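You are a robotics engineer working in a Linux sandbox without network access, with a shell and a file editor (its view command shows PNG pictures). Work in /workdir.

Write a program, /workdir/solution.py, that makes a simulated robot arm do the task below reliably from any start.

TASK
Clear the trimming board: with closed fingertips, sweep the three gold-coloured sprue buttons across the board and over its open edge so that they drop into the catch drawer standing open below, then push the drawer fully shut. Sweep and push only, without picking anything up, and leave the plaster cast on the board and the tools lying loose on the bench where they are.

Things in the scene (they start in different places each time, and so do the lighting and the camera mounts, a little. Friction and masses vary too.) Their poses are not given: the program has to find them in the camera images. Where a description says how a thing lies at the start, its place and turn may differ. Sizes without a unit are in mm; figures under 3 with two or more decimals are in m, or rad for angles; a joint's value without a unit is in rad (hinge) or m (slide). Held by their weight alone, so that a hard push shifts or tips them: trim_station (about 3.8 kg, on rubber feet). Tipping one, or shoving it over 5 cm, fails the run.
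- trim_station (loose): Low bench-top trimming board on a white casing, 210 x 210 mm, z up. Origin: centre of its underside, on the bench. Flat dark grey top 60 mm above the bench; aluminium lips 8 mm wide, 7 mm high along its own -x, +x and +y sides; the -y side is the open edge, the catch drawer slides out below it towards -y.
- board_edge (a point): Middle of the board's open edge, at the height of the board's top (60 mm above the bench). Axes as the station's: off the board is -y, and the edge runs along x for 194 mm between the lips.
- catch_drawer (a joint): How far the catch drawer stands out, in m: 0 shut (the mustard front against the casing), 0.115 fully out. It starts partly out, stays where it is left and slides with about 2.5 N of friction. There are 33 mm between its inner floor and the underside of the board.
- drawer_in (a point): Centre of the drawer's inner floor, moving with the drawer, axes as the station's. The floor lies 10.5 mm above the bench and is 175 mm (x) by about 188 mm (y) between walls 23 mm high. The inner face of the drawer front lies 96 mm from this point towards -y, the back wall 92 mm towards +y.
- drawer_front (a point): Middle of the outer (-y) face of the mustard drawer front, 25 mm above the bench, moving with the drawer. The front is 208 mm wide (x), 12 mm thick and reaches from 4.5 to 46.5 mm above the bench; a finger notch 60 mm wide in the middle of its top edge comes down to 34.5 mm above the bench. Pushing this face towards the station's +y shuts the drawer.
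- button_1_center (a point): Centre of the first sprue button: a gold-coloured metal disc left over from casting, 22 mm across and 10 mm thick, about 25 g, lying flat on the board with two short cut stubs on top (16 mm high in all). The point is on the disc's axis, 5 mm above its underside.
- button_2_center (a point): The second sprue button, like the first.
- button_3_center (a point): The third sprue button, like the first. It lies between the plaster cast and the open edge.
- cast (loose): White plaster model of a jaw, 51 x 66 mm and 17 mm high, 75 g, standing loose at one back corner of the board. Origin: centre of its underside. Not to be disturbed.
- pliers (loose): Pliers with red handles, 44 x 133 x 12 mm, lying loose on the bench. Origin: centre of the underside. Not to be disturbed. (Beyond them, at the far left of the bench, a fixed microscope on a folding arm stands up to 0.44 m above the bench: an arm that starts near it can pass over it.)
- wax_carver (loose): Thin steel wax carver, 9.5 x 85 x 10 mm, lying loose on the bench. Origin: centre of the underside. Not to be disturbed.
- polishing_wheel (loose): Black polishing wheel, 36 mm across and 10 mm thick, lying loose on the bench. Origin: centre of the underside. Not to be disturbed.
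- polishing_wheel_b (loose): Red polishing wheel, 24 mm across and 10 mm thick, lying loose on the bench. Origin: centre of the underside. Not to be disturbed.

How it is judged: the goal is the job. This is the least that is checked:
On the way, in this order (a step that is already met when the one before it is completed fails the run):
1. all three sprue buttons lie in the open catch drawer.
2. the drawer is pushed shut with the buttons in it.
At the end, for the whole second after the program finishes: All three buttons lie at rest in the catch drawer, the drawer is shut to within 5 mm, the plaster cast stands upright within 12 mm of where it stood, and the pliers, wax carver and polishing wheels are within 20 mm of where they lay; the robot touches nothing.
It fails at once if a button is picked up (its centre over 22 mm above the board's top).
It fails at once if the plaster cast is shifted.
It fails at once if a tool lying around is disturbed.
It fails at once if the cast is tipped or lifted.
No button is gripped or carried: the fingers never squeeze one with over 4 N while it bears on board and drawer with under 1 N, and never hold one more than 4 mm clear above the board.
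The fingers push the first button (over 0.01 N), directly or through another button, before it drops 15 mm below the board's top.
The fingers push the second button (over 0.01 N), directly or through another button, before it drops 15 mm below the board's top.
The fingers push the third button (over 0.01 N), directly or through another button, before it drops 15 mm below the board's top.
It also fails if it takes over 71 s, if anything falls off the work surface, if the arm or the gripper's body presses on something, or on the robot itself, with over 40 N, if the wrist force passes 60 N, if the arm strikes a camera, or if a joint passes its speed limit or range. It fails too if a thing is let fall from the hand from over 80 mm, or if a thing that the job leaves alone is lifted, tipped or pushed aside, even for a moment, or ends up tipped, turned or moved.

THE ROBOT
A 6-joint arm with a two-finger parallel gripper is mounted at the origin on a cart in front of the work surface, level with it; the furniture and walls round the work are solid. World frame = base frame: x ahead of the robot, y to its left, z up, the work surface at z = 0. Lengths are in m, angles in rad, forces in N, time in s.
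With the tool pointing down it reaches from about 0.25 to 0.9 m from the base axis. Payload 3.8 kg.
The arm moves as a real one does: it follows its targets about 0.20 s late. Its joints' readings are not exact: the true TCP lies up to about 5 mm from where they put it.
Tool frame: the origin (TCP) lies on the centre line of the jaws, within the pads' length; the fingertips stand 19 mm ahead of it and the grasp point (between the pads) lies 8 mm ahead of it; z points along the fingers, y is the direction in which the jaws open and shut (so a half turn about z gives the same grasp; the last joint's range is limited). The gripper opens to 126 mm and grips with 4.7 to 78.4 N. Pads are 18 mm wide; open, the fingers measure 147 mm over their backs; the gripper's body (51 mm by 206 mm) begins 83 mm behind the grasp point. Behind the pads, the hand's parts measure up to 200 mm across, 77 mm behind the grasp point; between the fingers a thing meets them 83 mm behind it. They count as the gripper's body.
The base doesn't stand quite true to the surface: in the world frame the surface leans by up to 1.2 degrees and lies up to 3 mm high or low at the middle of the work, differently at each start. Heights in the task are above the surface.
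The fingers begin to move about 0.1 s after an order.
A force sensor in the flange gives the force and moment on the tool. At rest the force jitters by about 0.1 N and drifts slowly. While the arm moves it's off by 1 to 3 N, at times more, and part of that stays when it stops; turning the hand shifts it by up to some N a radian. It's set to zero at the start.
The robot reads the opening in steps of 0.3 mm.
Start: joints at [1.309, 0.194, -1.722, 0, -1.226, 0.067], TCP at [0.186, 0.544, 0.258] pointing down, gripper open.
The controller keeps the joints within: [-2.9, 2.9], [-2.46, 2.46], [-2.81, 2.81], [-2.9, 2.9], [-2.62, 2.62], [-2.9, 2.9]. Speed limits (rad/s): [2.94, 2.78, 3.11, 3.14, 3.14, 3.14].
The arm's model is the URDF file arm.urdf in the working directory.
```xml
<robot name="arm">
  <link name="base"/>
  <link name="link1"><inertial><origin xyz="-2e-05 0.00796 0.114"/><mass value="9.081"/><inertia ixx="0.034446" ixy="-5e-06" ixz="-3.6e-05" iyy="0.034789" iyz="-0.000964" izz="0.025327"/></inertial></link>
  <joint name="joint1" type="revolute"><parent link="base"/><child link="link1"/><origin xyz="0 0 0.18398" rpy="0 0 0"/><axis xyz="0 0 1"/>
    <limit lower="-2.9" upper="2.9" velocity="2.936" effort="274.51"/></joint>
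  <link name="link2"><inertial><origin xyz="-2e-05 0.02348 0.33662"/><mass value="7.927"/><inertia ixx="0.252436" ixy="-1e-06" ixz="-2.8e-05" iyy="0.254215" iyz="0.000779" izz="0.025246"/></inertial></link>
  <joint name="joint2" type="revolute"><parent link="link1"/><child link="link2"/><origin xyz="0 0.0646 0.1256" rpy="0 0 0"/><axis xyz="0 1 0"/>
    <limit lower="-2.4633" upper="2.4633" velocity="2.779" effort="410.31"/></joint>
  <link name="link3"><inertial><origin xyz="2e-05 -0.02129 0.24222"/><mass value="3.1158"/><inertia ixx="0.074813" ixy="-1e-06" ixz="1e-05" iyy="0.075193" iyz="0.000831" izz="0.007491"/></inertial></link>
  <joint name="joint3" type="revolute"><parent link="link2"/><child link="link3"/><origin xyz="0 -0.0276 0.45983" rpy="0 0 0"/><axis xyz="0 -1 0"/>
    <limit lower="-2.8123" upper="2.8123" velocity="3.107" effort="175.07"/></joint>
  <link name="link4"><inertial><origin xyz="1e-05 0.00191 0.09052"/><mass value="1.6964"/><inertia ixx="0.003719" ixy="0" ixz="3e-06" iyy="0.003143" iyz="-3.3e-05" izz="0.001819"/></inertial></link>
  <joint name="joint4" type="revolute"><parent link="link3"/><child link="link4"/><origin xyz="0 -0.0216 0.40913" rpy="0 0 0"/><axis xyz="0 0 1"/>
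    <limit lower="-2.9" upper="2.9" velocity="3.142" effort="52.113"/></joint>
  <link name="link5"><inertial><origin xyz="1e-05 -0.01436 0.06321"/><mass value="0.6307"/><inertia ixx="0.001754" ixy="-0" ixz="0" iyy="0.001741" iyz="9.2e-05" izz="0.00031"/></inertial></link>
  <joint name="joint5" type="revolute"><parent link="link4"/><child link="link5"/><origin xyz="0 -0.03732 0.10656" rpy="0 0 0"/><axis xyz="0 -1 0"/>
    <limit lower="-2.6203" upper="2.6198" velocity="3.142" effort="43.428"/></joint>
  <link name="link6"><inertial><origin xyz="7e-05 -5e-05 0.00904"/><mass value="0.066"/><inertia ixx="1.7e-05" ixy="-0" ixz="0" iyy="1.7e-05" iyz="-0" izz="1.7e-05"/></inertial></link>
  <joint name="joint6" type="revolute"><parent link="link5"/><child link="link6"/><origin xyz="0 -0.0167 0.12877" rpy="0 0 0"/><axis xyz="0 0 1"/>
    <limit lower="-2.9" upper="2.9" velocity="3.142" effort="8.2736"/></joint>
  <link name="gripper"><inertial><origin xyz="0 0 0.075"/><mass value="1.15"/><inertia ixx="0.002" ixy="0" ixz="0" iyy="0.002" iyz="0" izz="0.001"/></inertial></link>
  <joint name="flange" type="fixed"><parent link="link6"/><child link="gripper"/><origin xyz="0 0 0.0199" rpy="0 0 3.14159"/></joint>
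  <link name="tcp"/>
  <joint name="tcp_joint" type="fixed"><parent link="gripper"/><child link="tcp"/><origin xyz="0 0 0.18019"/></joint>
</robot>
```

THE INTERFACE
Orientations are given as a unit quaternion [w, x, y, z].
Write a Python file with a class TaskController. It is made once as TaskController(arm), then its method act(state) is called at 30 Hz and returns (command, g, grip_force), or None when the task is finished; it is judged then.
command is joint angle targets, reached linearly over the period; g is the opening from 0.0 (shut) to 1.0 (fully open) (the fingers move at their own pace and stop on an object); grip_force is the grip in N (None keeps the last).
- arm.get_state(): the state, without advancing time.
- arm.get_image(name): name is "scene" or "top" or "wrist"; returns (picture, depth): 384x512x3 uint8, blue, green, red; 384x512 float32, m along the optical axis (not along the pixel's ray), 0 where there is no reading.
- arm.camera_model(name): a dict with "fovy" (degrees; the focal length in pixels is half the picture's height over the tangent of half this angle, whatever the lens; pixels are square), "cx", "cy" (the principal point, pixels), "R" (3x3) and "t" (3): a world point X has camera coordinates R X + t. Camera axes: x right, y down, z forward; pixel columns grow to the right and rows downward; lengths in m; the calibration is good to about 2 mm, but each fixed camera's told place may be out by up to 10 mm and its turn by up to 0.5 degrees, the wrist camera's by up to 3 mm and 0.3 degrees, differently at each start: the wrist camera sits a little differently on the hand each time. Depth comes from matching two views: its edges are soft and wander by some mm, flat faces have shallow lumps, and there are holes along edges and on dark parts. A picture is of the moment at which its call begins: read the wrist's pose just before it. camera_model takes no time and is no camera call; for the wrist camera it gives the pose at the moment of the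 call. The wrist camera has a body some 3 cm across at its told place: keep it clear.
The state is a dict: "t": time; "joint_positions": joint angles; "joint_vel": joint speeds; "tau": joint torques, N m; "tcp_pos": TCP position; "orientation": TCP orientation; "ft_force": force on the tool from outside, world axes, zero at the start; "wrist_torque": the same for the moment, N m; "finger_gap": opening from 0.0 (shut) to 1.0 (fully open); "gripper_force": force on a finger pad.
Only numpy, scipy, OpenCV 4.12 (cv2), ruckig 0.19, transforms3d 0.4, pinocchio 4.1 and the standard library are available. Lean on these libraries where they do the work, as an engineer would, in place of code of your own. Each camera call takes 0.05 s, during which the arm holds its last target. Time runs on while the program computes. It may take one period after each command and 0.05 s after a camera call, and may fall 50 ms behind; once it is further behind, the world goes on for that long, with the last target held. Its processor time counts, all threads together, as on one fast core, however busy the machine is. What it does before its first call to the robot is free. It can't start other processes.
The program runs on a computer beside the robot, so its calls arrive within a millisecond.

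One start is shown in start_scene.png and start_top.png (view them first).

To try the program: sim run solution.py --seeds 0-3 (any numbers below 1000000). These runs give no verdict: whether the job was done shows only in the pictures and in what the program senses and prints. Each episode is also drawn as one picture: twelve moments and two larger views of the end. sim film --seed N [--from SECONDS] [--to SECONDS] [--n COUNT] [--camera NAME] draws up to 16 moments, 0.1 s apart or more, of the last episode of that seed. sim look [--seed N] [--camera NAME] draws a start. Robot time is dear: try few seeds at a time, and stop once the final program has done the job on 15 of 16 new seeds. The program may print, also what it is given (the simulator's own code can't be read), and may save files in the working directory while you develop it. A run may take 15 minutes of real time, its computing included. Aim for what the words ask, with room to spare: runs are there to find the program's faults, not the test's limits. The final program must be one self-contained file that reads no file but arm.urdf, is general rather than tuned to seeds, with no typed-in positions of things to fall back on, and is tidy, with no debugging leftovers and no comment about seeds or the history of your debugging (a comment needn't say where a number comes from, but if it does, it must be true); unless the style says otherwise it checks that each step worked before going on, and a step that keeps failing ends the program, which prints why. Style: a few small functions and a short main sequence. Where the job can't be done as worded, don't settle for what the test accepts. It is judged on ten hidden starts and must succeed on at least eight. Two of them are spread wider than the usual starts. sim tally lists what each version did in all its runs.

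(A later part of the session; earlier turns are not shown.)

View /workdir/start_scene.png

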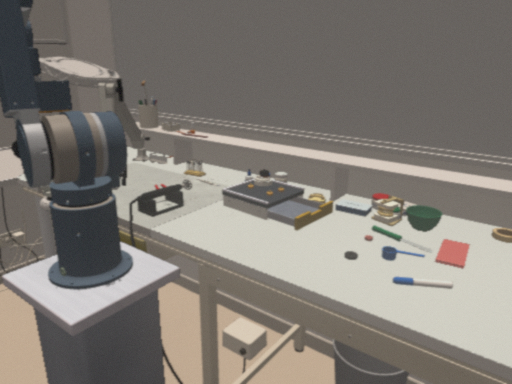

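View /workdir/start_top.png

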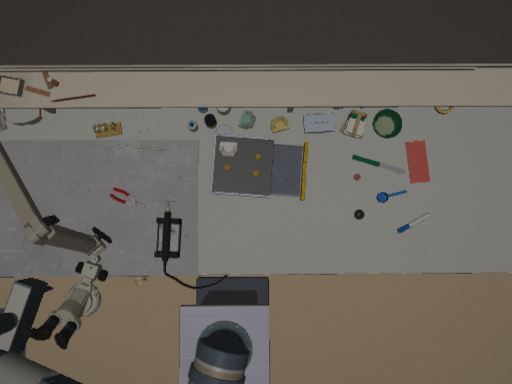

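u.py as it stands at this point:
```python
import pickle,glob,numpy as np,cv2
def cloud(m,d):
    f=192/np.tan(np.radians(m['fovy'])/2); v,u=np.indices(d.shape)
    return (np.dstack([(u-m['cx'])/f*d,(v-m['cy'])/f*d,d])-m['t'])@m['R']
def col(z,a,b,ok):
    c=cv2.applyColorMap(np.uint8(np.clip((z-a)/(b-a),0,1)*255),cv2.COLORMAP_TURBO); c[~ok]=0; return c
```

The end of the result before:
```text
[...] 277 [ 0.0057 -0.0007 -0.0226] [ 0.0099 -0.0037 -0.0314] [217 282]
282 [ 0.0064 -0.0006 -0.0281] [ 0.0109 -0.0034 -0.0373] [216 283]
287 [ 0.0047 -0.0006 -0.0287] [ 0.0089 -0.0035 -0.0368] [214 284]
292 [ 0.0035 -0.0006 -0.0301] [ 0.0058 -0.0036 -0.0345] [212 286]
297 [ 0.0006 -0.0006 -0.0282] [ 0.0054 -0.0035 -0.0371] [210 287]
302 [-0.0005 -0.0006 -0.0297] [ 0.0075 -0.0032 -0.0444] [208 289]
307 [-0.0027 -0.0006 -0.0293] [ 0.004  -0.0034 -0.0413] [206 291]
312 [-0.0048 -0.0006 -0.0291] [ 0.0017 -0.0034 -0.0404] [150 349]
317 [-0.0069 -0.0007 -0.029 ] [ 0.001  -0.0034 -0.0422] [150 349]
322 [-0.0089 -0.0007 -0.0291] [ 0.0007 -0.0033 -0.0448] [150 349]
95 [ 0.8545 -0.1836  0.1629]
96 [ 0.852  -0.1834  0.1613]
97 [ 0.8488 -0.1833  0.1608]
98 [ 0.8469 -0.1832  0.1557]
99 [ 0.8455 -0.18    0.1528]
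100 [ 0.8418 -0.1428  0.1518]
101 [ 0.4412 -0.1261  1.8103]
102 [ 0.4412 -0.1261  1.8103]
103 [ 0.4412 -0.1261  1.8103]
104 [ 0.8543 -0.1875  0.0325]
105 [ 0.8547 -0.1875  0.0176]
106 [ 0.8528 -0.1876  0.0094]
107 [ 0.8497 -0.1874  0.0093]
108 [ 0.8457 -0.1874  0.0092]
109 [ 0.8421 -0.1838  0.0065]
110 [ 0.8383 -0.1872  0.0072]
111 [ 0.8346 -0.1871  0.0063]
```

```bash
cd /workdir; cat > solution.py <<'E'
"""Sweep three sprue buttons off the trimming board into its drawer, then shut the drawer.

The top camera finds the station roughly; the wrist camera surveys it before and after every
push. All pushing is done with the flat back of a finger, the gripper shut and pointing down.
Plans are made in the board frame: the station's axes, origin in the middle of the board's top.
"""
from collections import namedtuple
from itertools import product

import cv2
import numpy as np
import pinocchio as pin
import ruckig
from scipy.spatial import cKDTree

DT = 1 / 30

# Things, in the board frame (m).
BOARD_HALF = 0.105
LIP_INSIDE = 0.097
BUTTON_RADIUS = 0.011
BUTTON_COUNT = 3
DRAWER_HALF = 0.0875
FRONT_THICKNESS = 0.012
FRONT_TOP = -0.0135

# Hand (m).
TIP_AHEAD = 0.019
FINGER_HALF = 0.009
GRIP_FORCE = 30.0

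# Fingertip heights (m): in the world for the transit, over the board's top for the rest.
TRANSIT_HEIGHT = 0.49
SURVEY_HEIGHT = 0.26
HOVER_HEIGHT = 0.035
SWEEP_HEIGHT = 0.0035
DRAWER_HEIGHT = -0.038

# Speeds (m/s) and force limits (N).
FAST, DESCEND, PUSH, CREEP = 0.45, 0.06, 0.045, 0.006
TOUCH_FORCE, BLOCKED_FORCE, SHUT_FORCE = 4.0, 10.0, 9.0

MAX_SWEEPS = 5
MAX_DRAWER_PUSHES = 2
SHUT_TOLERANCE = 0.004

Survey = namedtuple("Survey", "board on_board in_drawer obstacles drawer_out")
Sweep = namedtuple("Sweep", "start end turn")


class Failure(Exception):
    """A step did not work, and the program should end."""


# ---------------------------------------------------------------- perception

def capture(arm, camera):
    """Per pixel: the world point (NaN without a reading), and whether it is gold or mustard."""
    model = arm.camera_model(camera)
    picture, depth = arm.get_image(camera)
    focal = depth.shape[0] / 2 / np.tan(np.radians(model["fovy"]) / 2)
    row, col = np.indices(depth.shape)
    rays = np.dstack([(col - model["cx"]) / focal, (row - model["cy"]) / focal, np.ones(depth.shape)])
    points = (rays * np.where(depth > 0, depth, np.nan)[..., None] - model["t"]) @ model["R"]
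    yellow = cv2.inRange(cv2.cvtColor(picture, cv2.COLOR_BGR2HSV), (12, 95, 45), (35, 255, 255)) > 0
    return points, yellow & (depth > 0)


def to_frame(frame, points):
    return (points - frame.translation) @ frame.rotation


def board_points(points):
    """The points of the raised patch whose outline is most like the board's."""
    z = points[..., 2]
    height = z - np.median(z[np.abs(z) < 0.025])
    raised = (height > 0.04) & (height < 0.1)
    mask = cv2.morphologyEx(raised.astype(np.uint8), cv2.MORPH_CLOSE, np.ones((3, 3)))
    mask = cv2.morphologyEx(mask, cv2.MORPH_OPEN, np.ones((9, 9)))
    count, labels = cv2.connectedComponents(mask)
    patches = [points[(labels == i) & raised] for i in range(1, count)]

    def size_error(patch):
        return np.abs(np.array(cv2.minAreaRect(np.float32(patch[:, :2]))[1]) - 2 * BOARD_HALF).max()

    patch = min(patches, key=size_error, default=None)
    if patch is None or size_error(patch) > 0.05:
        raise Failure("the trimming board is not in view")
    return patch


def find_board(points, yellow):
    """The board frame, from the board's plane, its outline and the side the drawer front is on."""
    patch = board_points(points)
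    design = np.c_[patch[:, :2], np.ones(len(patch))]
    plane = np.array([0, 0, np.median(patch[:, 2])])
    for band in (0.006, 0.003, 0.002):
        flat = np.abs(patch[:, 2] - design @ plane) < band
        plane = np.linalg.lstsq(design[flat], patch[flat, 2], rcond=None)[0]
    top = patch[patch[:, 2] - design @ plane > -0.006]
    centre, _, degrees = cv2.minAreaRect(np.float32(top[:, :2]))
    origin = np.r_[centre, plane @ np.r_[centre, 1]]
    tilt = pin.exp3(np.array([plane[1], -plane[0], 0]))
    frames = [pin.SE3(tilt @ pin.rpy.rpyToMatrix(0, 0, np.radians(degrees + turn)), origin)
              for turn in (0, 90, 180, 270)]

    def front_width(frame):
        x, y, _ = to_frame(frame, points[yellow]).T
        return 0.01 * len(np.unique(x[(np.abs(x) < 0.11) & (y < -0.1) & (y > -0.25)] // 0.01))

    board = max(frames, key=front_width)
    if front_width(board) < 0.14:
        raise Failure("the drawer front is not in view")
    return board


def find_buttons(gold):
    """The xy centres of the button-sized clumps among gold points."""
    xy, centres = gold[:, :2], []
    while len(xy):
        support = cKDTree(xy).query_ball_point(xy, BUTTON_RADIUS, return_length=True)
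        if support.max() < 60:
            break
        centre = xy[support.argmax()]
        for _ in range(3):
            centre = xy[np.linalg.norm(xy - centre, axis=1) < BUTTON_RADIUS + 0.002].mean(axis=0)
        centres.append(centre)
        xy = xy[np.linalg.norm(xy - centre, axis=1) > BUTTON_RADIUS + 0.003]
    return centres


def read_station(points, yellow):
    """Where the board, the buttons, the things standing on the board and the drawer are."""
    board = find_board(points, yellow)
    local = to_frame(board, points)
    x, y, z = np.moveaxis(local, -1, 0)
    front = yellow & (np.abs(x) < BOARD_HALF) & (y < -0.1) & (y > -0.25) & (np.abs(z - FRONT_TOP) < 0.006)
    if not front.any():
        raise Failure("the top of the drawer front is not in view")
    front_inside = np.median(y[front]) + FRONT_THICKNESS / 2
    over_board = (np.abs(x) < LIP_INSIDE) & (y < LIP_INSIDE) & (y > -0.115) & (z > -0.005) & (z < 0.04)
    in_drawer = (np.abs(x) < DRAWER_HALF) & (y > front_inside + 0.005) & (y < 0) & (z < -0.02)
    return Survey(board,
                  on_board=find_buttons(local[yellow & over_board]),
                  in_drawer=find_buttons(local[yellow & in_drawer]),
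                  obstacles=local[over_board & (z > 0.005)][:, :2],
                  drawer_out=-BOARD_HALF - front_inside)


# ---------------------------------------------------------------- planning

def rate_sweep(seen, button, turn, gap):
    """(score, clearance, sweep) of a straight push, turned from -y, begun a gap behind the button."""
    ahead = np.array([np.sin(turn), -np.cos(turn)])
    aside = np.array([-ahead[1], ahead[0]])
    to_edge = (button[1] + BOARD_HALF) / np.cos(turn)
    start = button - (BUTTON_RADIUS + gap + FINGER_HALF) * ahead
    drop = button + (to_edge + BUTTON_RADIUS) * ahead

    others = seen.obstacles - button
    others = others[np.linalg.norm(others, axis=1) > BUTTON_RADIUS + 0.005]
    behind = -others @ ahead - (BUTTON_RADIUS + gap + 2 * FINGER_HALF)
    beside = np.abs(others @ aside) - BUTTON_RADIUS
    clearance = min(np.maximum(behind, beside).min(initial=1.0),
                    LIP_INSIDE - max(abs(start[0]), start[1]) - FINGER_HALF,
                    DRAWER_HALF - abs(drop[0]) - BUTTON_RADIUS)
    # A button that lands on another could jam the drawer.
    room = min((abs(other[0] - drop[0]) for other in seen.in_drawer), default=1.0)
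    score = (min(clearance, gap + 0.004) + 0.25 * min(room, 0.035)
             - 0.006 * abs(turn) - 0.005 * to_edge)
    return score, clearance, Sweep(start, button + (to_edge - 0.004) * ahead, turn)


def plan_sweep(seen):
    """The best push of any button still on the board."""
    options = product(seen.on_board, np.radians(np.arange(-42, 43, 3)), (0.009, 0.005))
    rated = [rate_sweep(seen, *option) for option in options]
    clear = [(score, sweep) for score, clearance, sweep in rated if clearance > 0.003]
    if not clear:
        raise Failure("no button can be reached and swept off without touching something else")
    return max(clear, key=lambda option: option[0])[1]


def hand_yaw(board, turn=0.0):
    """The yaw that puts a finger's back square to the push, the wrist camera away from the base."""
    yaw = np.arctan2(board.rotation[1, 0], board.rotation[0, 0]) + turn
    return (yaw + np.pi / 2) % np.pi - np.pi / 2


def at(board, xy, height):
    return board.act(np.r_[xy, height])


# ---------------------------------------------------------------- motion

class Hand:
    """Straight moves of the fingertips, pointing down. Moves are generators of joint targets."""

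    def __init__(self):
        self.model = pin.buildModelFromUrdf("arm.urdf")
        self.data = self.model.createData()
        self.frame = self.model.getFrameId("tcp")
        self.opening = 1.0
        self.state = self.joints = self.tip = self.yaw = None

    def begin(self):
        self.joints = np.array(self.state["joint_positions"])
        self.tip = self.measured_tip()
        w, x, y, z = self.state["orientation"]
        self.yaw = np.arctan2(2 * (x * y + w * z), 1 - 2 * (y * y + z * z))

    def measured_tip(self):
        return self.state["tcp_pos"] - np.array([0, 0, TIP_AHEAD])

    def aim(self, tip, yaw):
        """Make this pose the target, and return its joint angles."""
        goal = pin.SE3(pin.rpy.rpyToMatrix(np.pi, 0, yaw), tip + [0, 0, TIP_AHEAD])
        joints = self.joints.copy()
        for _ in range(10):
            pin.framesForwardKinematics(self.model, self.data, joints)
            error = pin.log6(self.data.oMf[self.frame].actInv(goal)).vector
            if np.linalg.norm(error) < 1e-6:
                break
            joints += np.linalg.solve(pin.computeFrameJacobian(self.model, self.data, joints, self.frame), error)
        if np.linalg.norm(error) > 1e-4 or np.any(np.abs(joints) > self.model.upperPositionLimit - 0.05):
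            raise Failure(f"the point {tip.round(3)} is out of reach")
        self.joints, self.tip, self.yaw = joints, tip, yaw
        return joints

    def move(self, tip, speed, yaw=None, stop_force=np.inf):
        """Move in a line. Returns True if stopped on the way by a change of force over stop_force."""
        tip0, yaw0, force0 = self.tip, self.yaw, np.array(self.state["ft_force"])
        turn = 0.0 if yaw is None else yaw - yaw0
        request, profile = ruckig.InputParameter(1), ruckig.Trajectory(1)
        length = max(np.linalg.norm(tip - tip0), 0.35 * abs(turn), 1e-4)
        request.current_position, request.target_position = [0.0], [length]
        request.max_velocity, request.max_acceleration, request.max_jerk = [speed], [3 * speed], [15 * speed]
        ruckig.Ruckig(1).calculate(request, profile)
        for t in np.arange(DT, profile.duration + DT, DT):
            if np.linalg.norm(self.state["ft_force"] - force0) > stop_force:
                yield self.aim(self.measured_tip(), self.yaw)
                return True
            share = profile.at_time(min(t, profile.duration))[0][0] / length
            yield self.aim(tip0 + share * (tip - tip0), yaw0 + share * turn)
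        return False

    def rise(self, z, speed):
        yield from self.move(np.r_[self.tip[:2], z], speed)

    def settle(self):
        """Wait, for a second at most, until the lagging arm rests at its target."""
        for step in range(30):
            if step > 6 and np.linalg.norm(self.measured_tip() - self.tip) < 0.0007:
                return
            yield self.joints


# ---------------------------------------------------------------- steps

def survey(arm, hand, board):
    """Look down on the board and the drawer, with the fingers just clear of them in the picture."""
    yaw = hand_yaw(board)
    back = -0.047 * np.array([np.cos(yaw), np.sin(yaw), 0])
    yield from hand.move(at(board, [0, -0.1], SURVEY_HEIGHT) + back, FAST, yaw)
    yield from hand.settle()
    return read_station(*capture(arm, "wrist"))


def hover(hand, board, xy, turn=0.0):
    yield from hand.move(at(board, xy, HOVER_HEIGHT), FAST, hand_yaw(board, turn))
    yield from hand.settle()


def feel_board(hand, board, sweep):
    """Touch the board where a sweep starts. Returns how much higher it is than it looked."""
    yield from hover(hand, board, sweep.start, sweep.turn)
    blocked = yield from hand.move(at(board, sweep.start, 0.007), DESCEND, stop_force=BLOCKED_FORCE)
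    yield from hand.settle()
    touched = not blocked and (yield from hand.move(at(board, sweep.start, -0.009), CREEP, stop_force=TOUCH_FORCE))
    offset = to_frame(board, hand.tip)[2]
    yield from hand.move(at(board, sweep.start, 0.012), DESCEND)
    if not touched:
        raise Failure("the board is not at the height at which it was seen")
    return offset


def sweep_button(hand, board, sweep, offset):
    """Lower the fingertips behind a button and push it over the edge, giving up if blocked."""
    yield from hover(hand, board, sweep.start, sweep.turn)
    for xy, speed in ((sweep.start, DESCEND), (sweep.end, PUSH)):
        if (yield from hand.move(at(board, xy, SWEEP_HEIGHT + offset), speed, stop_force=BLOCKED_FORCE)):
            print("the sweep was blocked")
            break
        yield from hand.settle()
    yield from hand.rise(hand.tip[2] + HOVER_HEIGHT, FAST / 2)


def push_drawer(hand, seen, offset):
    """Push the middle of the drawer front, creeping the last part until the casing is felt."""
    board, height = seen.board, DRAWER_HEIGHT + offset
    shut = -BOARD_HALF - FRONT_THICKNESS - FINGER_HALF
    start = [0, shut - seen.drawer_out - 0.012]
    yield from hover(hand, board, start)
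    blocked = yield from hand.move(at(board, start, height), DESCEND, stop_force=BLOCKED_FORCE)
    if not blocked:
        yield from hand.settle()
        yield from hand.move(at(board, [0, shut - 0.008], height), PUSH, stop_force=BLOCKED_FORCE)
        yield from hand.move(at(board, [0, shut + 0.009], height), CREEP, stop_force=SHUT_FORCE)
        yield from hand.move(hand.tip - 0.012 * board.rotation[:, 1], PUSH)
    yield from hand.rise(board.translation[2] + HOVER_HEIGHT, FAST / 2)


def clear_board(arm, hand):
    """The main sequence."""
    hand.begin()
    board = find_board(*capture(arm, "top"))
    yield from hand.rise(TRANSIT_HEIGHT, FAST)
    yield from hand.settle()
    hand.opening = 0.0
    yield from hand.move(np.r_[board.translation[:2], TRANSIT_HEIGHT], FAST, hand_yaw(board))
    seen = yield from survey(arm, hand, board)
    seen = yield from survey(arm, hand, seen.board)
    if len(seen.on_board) != BUTTON_COUNT:
        raise Failure(f"{len(seen.on_board)} buttons seen on the board, not {BUTTON_COUNT}")
    offset = yield from feel_board(hand, seen.board, plan_sweep(seen))

    for _ in range(MAX_SWEEPS):
        yield from sweep_button(hand, seen.board, plan_sweep(seen), offset)
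        seen = yield from survey(arm, hand, seen.board)
        print(f"buttons seen: {len(seen.on_board)} on the board, {len(seen.in_drawer)} in the drawer")
        if not seen.on_board:
            break
    else:
        raise Failure(f"the board is not clear after {MAX_SWEEPS} sweeps")

    for _ in range(MAX_DRAWER_PUSHES):
        yield from push_drawer(hand, seen, offset)
        seen = yield from survey(arm, hand, seen.board)
        print(f"the drawer is seen to stand out {1000 * seen.drawer_out:.1f} mm")
        if seen.drawer_out < SHUT_TOLERANCE:
            return
    raise Failure(f"the drawer is not shut after {MAX_DRAWER_PUSHES} pushes")


class TaskController:
    def __init__(self, arm):
        self.hand = Hand()
        self.sequence = clear_board(arm, self.hand)

    def act(self, state):
        self.hand.state = state
        try:
            return next(self.sequence), self.hand.opening, GRIP_FORCE
        except StopIteration:
            print("done: the board is clear and the drawer is shut")
        except Failure as failure:
            print(f"stopped: {failure}")
        return None
E
cat > dbg_tail.py <<'E'

import pickle,time
_cap=capture;_rs=read_station;_ps=plan_sweep;REC={'im':[],'log':[],'seen':[],'plan':[]}
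class _A:
    def __init__(s,a):s.a=a
    def camera_model(s,n):s.m=s.a.camera_model(n);return s.m
    def get_image(s,n):
        r=s.a.get_image(n);REC['im'].append((s.m,)+tuple(r));return r
def read_station(*a):
    s=_rs(*a);REC['seen'].append(s.board.homogeneous)
    print(' t%.1f'%REC['log'][-1][0],s.board.translation.round(4),round(np.degrees(hand_yaw(s.board)),1),(np.array(s.on_board)*1e3).round().tolist(),(np.array(s.in_drawer)*1e3).round().tolist(),round(s.drawer_out*1e3,1));return s
def plan_sweep(s):
    r=_ps(s);print('  plan',(r.start*1e3).round(),(r.end*1e3).round(),round(np.degrees(r.turn)));return r
_T=TaskController
class TaskController(_T):
    def __init__(s,arm):super().__init__(_A(arm))
    def act(s,st):
        r=super().act(st);h=s.hand
        REC['log'].append(np.r_[st['t'],h.tip,h.measured_tip(),st['ft_force']])
        if r is None:
            n=f'd/r_{time.time_ns()}.pkl';pickle.dump(REC,open(n,'wb'));print(n)
        return r
E
cat > off.py <<'E'
from u import *
import solution as S,time
class A:
    def __init__(s,r):s.r=r
    def camera_model(s,n):return s.r[0]
    def get_image(s,n):return s.r[1:3]
if __name__=='__main__':
  for f in sorted(glob.glob('d/[pq]_*')):
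    o=pickle.load(open(f,'rb'));t=time.time();b=S.find_board(*S.capture(A(o['top']),''));print(b.translation,np.degrees(S.hand_yaw(b)),b.rotation[:,0],time.time()-t)
  t=time.time()
  try:
    b=S.find_board(*S.capture(A(o[.35]),''));print(b)
  except S.Failure as e:print(e)
E
python3 off.py
```

```text
[ 0.53002405 -0.07547466  0.05429532] 10.479441002709516 [ 0.98331463  0.18188166 -0.00337584] 0.057024240493774414
[ 0.61877286 -0.16891301  0.05919134] 0.6653029860546152 [0.99992687 0.0116114  0.00338101] 0.02721095085144043
[ 0.47448993 -0.16989245  0.06290762] -17.999429335157178 [ 0.95104715 -0.30900348 -0.0051163 ] 0.030066728591918945
[ 0.61076701 -0.16626263  0.06368556] -11.9558258093923 [ 0.97830257 -0.20715642 -0.00320997] 0.023089885711669922
the drawer front is not in view
```

```bash
cd /workdir; cat solution.py dbg_tail.py > dbg.py; sim run dbg.py --seeds 2,4 || sim run dbg.py --seeds 3-4
```

```text
seed 2: ran (49.85 s)
  peaks (forces smoothed over 0.04 s; joint_speed as a share of its limit): {'wrist_N': 13.81, 'joint_speed': 0.35}
  printed:
     t5.6 [ 0.604  -0.1704  0.0601] -14.7 [[59.0, -80.0], [-6.0, 45.0], [-19.0, -48.0]] [] 102.2
     t6.3 [ 0.6047 -0.1708  0.0602] -14.2 [[57.0, -80.0], [-21.0, -47.0], [-7.0, 45.0]] [] 102.4
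      plan [ 57. -51.] [  57. -101.] 0
      plan [ 57. -51.] [  57. -101.] 0
     t18.2 [ 0.6041 -0.1713  0.0602] -14.7 [[-20.0, -47.0], [-7.0, 46.0]] [[62.0, -115.0]] 101.8
    buttons seen: 2 on the board, 1 in the drawer
      plan [-20. -18.] [ -20. -101.] 0
     t26.3 [ 0.604  -0.171   0.0602] -14.5 [[-7.0, 46.0]] [[61.0, -115.0], [-47.0, -111.0]] 101.9
    buttons seen: 1 on the board, 2 in the drawer
      plan [-7. 71.] [  -7. -101.] 0
     t36.5 [ 0.6048 -0.1706  0.0602] -14.4 [] [[61.0, -115.0], [-48.0, -112.0]] 102.3
    buttons seen: 0 on the board, 2 in the drawer
     t48.5 [ 0.6044 -0.1714  0.0602] -14.3 [] [] 0.7
    the drawer is seen to stand out 0.7 mm
    done: the board is clear and the drawer is shut
    d/r_1799221104017970213.pkl
seed 4: ran (47.62 s, 0.07 s of it while the program computed)
  peaks (forces smoothed over 0.04 s; joint_speed as a share of its limit): {'wrist_N': 11.98, 'joint_speed': 0.37}
  printed:
     t5.5 [ 0.5652 -0.1796  0.0626] -15.2 [[64.0, -49.0], [-46.0, -12.0], [-37.0, -82.0]] [] 103.4
     t6.5 [ 0.5689 -0.1814  0.0626] -14.5 [[59.0, -49.0], [-50.0, -11.0], [-42.0, -81.0]] [] 102.8
      plan [-42. -52.] [ -42. -101.] 0
      plan [-42. -52.] [ -42. -101.] 0
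     t17.9 [ 0.5681 -0.1817  0.0625] -14.7 [[60.0, -49.0], [-49.0, -11.0]] [] 102.2
    buttons seen: 2 on the board, 0 in the drawer
      plan [ 60. -20.] [  60. -101.] 0
     t25.9 [ 0.5685 -0.1814  0.0625] -14.6 [[-50.0, -11.0]] [[74.0, -112.0]] 102.7
    buttons seen: 1 on the board, 1 in the drawer
      plan [-50.  18.] [ -50. -101.] 0
     t34.8 [ 0.5688 -0.181   0.0625] -14.7 [] [[-45.0, -139.0], [74.0, -113.0]] 103.3
    buttons seen: 0 on the board, 2 in the drawer
     t46.2 [ 0.5681 -0.1817  0.0625] -14.8 [] [] 0.4
    the drawer is seen to stand out 0.4 mm
    done: the board is clear and the drawer is shut
    d/r_1799221102689541260.pkl
seed 2 drawn, picture: /workdir/pics/film_8_2.png
seed 4 drawn, picture: /workdir/pics/film_8_4.png
2 run
```

```bash
cd /workdir; cat > show.py <<'E'
from u import *
import sys
rows=[]
for f in sys.argv[1:]:
    o=pickle.load(open(f,'rb'));I=[r[1] for r in o['im'][2:]][:5]
    I+=[I[0]*0]*(5-len(I));rows.append(np.hstack([i[:280,40:440] for i in I]))
    L=np.array(o['log']);B=o['seen'][1];T=lambda P:(P-B[:3,3])@B[:3,:3]
    c,m=T(L[:,1:4]),T(L[:,4:7]);v=np.gradient(m[:,1],L[:,0])
    k=(c[:,2]<.009)&(c[:,2]>-.005)&(v<-.01)&(m[:,2]<.012);i=np.where(k)[0]
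    for g in np.split(i,np.where(np.diff(i)>10)[0]+1):
        if len(g)>10:print(f[-8:],'t%.1f'%L[g[0],0],'zcmd %.1f'%(c[g[5],2]*1e3),'zerr',((m[g,2]-c[g,2])*1e3).min().round(1),((m[g,2]-c[g,2])*1e3).max().round(1),'xerr',(abs(m[g,0]-c[g,0]).max()*1e3).round(1),'dF',np.linalg.norm(L[g,7:]-L[g[0],7:],axis=1).max().round(1))
    k=m[:,2]<-.03;print('  drawer: tip y max %.1f'%(m[k,1].max()*1e3),'cmd %.1f'%(c[k,1].max()*1e3),'F',np.linalg.norm(L[k,7:]-L[k,7:][0],axis=1).max().round(1)) if k.any() else 0
cv2.imwrite('m.png',np.vstack(rows))
E
python3 show.py d/r_*
```

View /workdir/m.png

View /workdir/pics/film_8_4.png

```text
1260.pkl t14.0 zcmd 5.8 zerr -2.1 -0.0 xerr 2.8 dF 1.6
1260.pkl t21.5 zcmd 5.7 zerr -2.1 0.0 xerr 2.2 dF 1.7
1260.pkl t29.5 zcmd 5.7 zerr -1.6 0.1 xerr 2.2 dF 1.4
  drawer: tip y max -129.2 cmd -127.6 F 12.3
0213.pkl t14.4 zcmd 2.8 zerr -2.2 -0.1 xerr 2.4 dF 1.3
0213.pkl t21.8 zcmd 2.8 zerr -1.8 0.0 xerr 2.4 dF 1.2
0213.pkl t30.1 zcmd 2.8 zerr -2.0 1.8 xerr 1.5 dF 1.9
  drawer: tip y max -127.7 cmd -125.6 F 14.3
```

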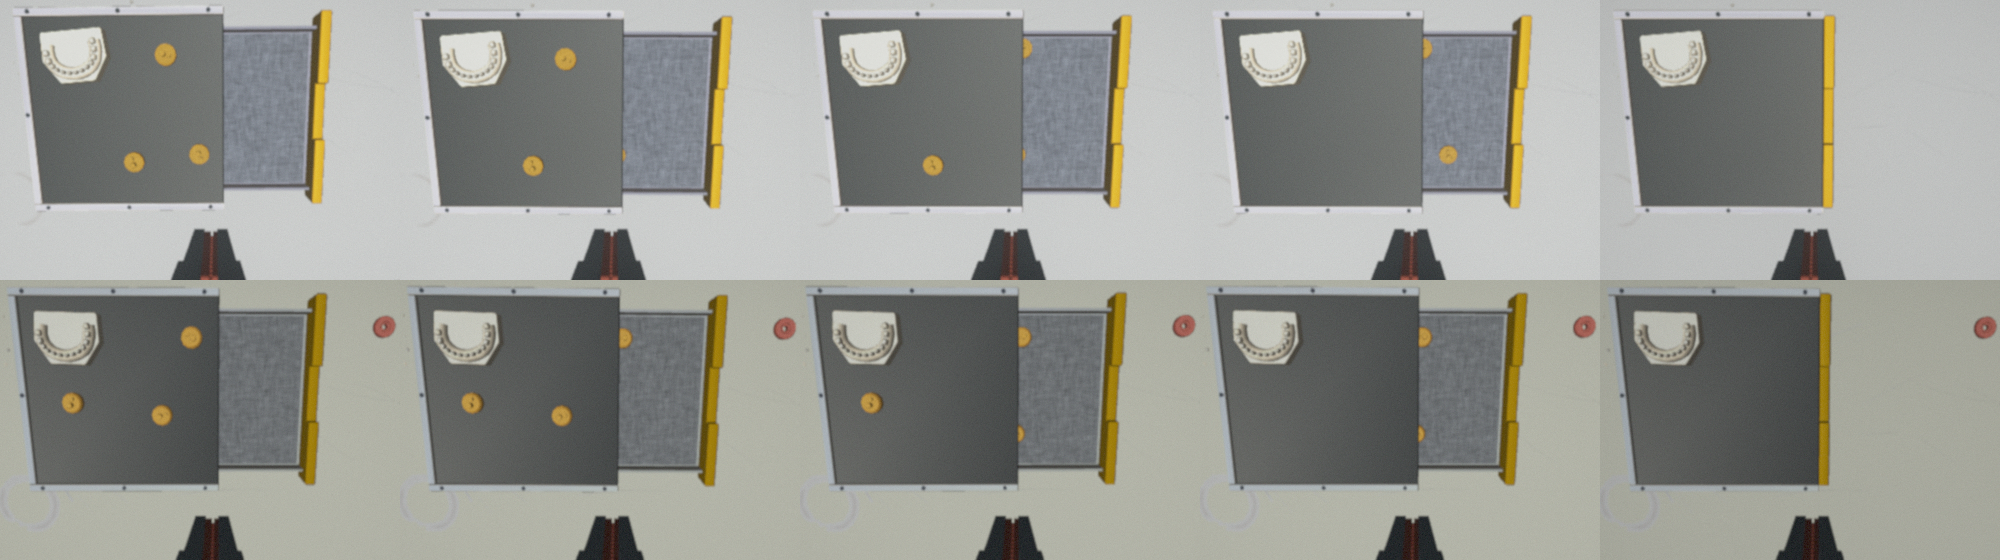

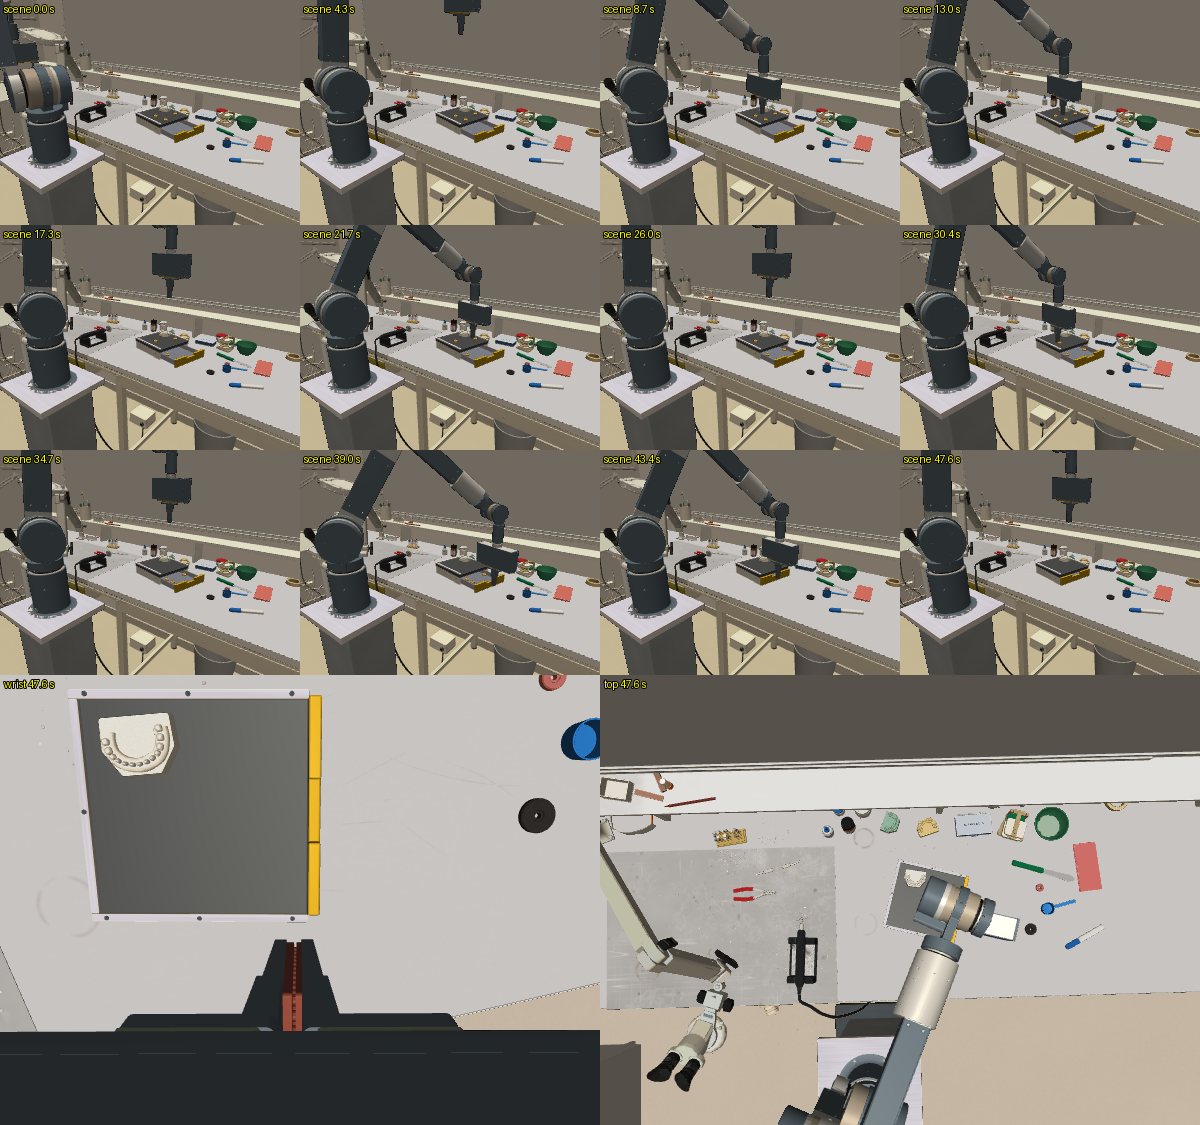

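```bash
cd /workdir; sim film --seed 2 --from 29.5 --to 35 --n 12 --camera wrist; sim film --seed 2 --from 36 --to 37 --n 1 --camera scene
```

```text
picture: /workdir/pics/part_0_2.png
picture: /workdir/pics/part_1_2.png
```

View /workdir/pics/part_0_2.png

View /workdir/pics/part_1_2.png

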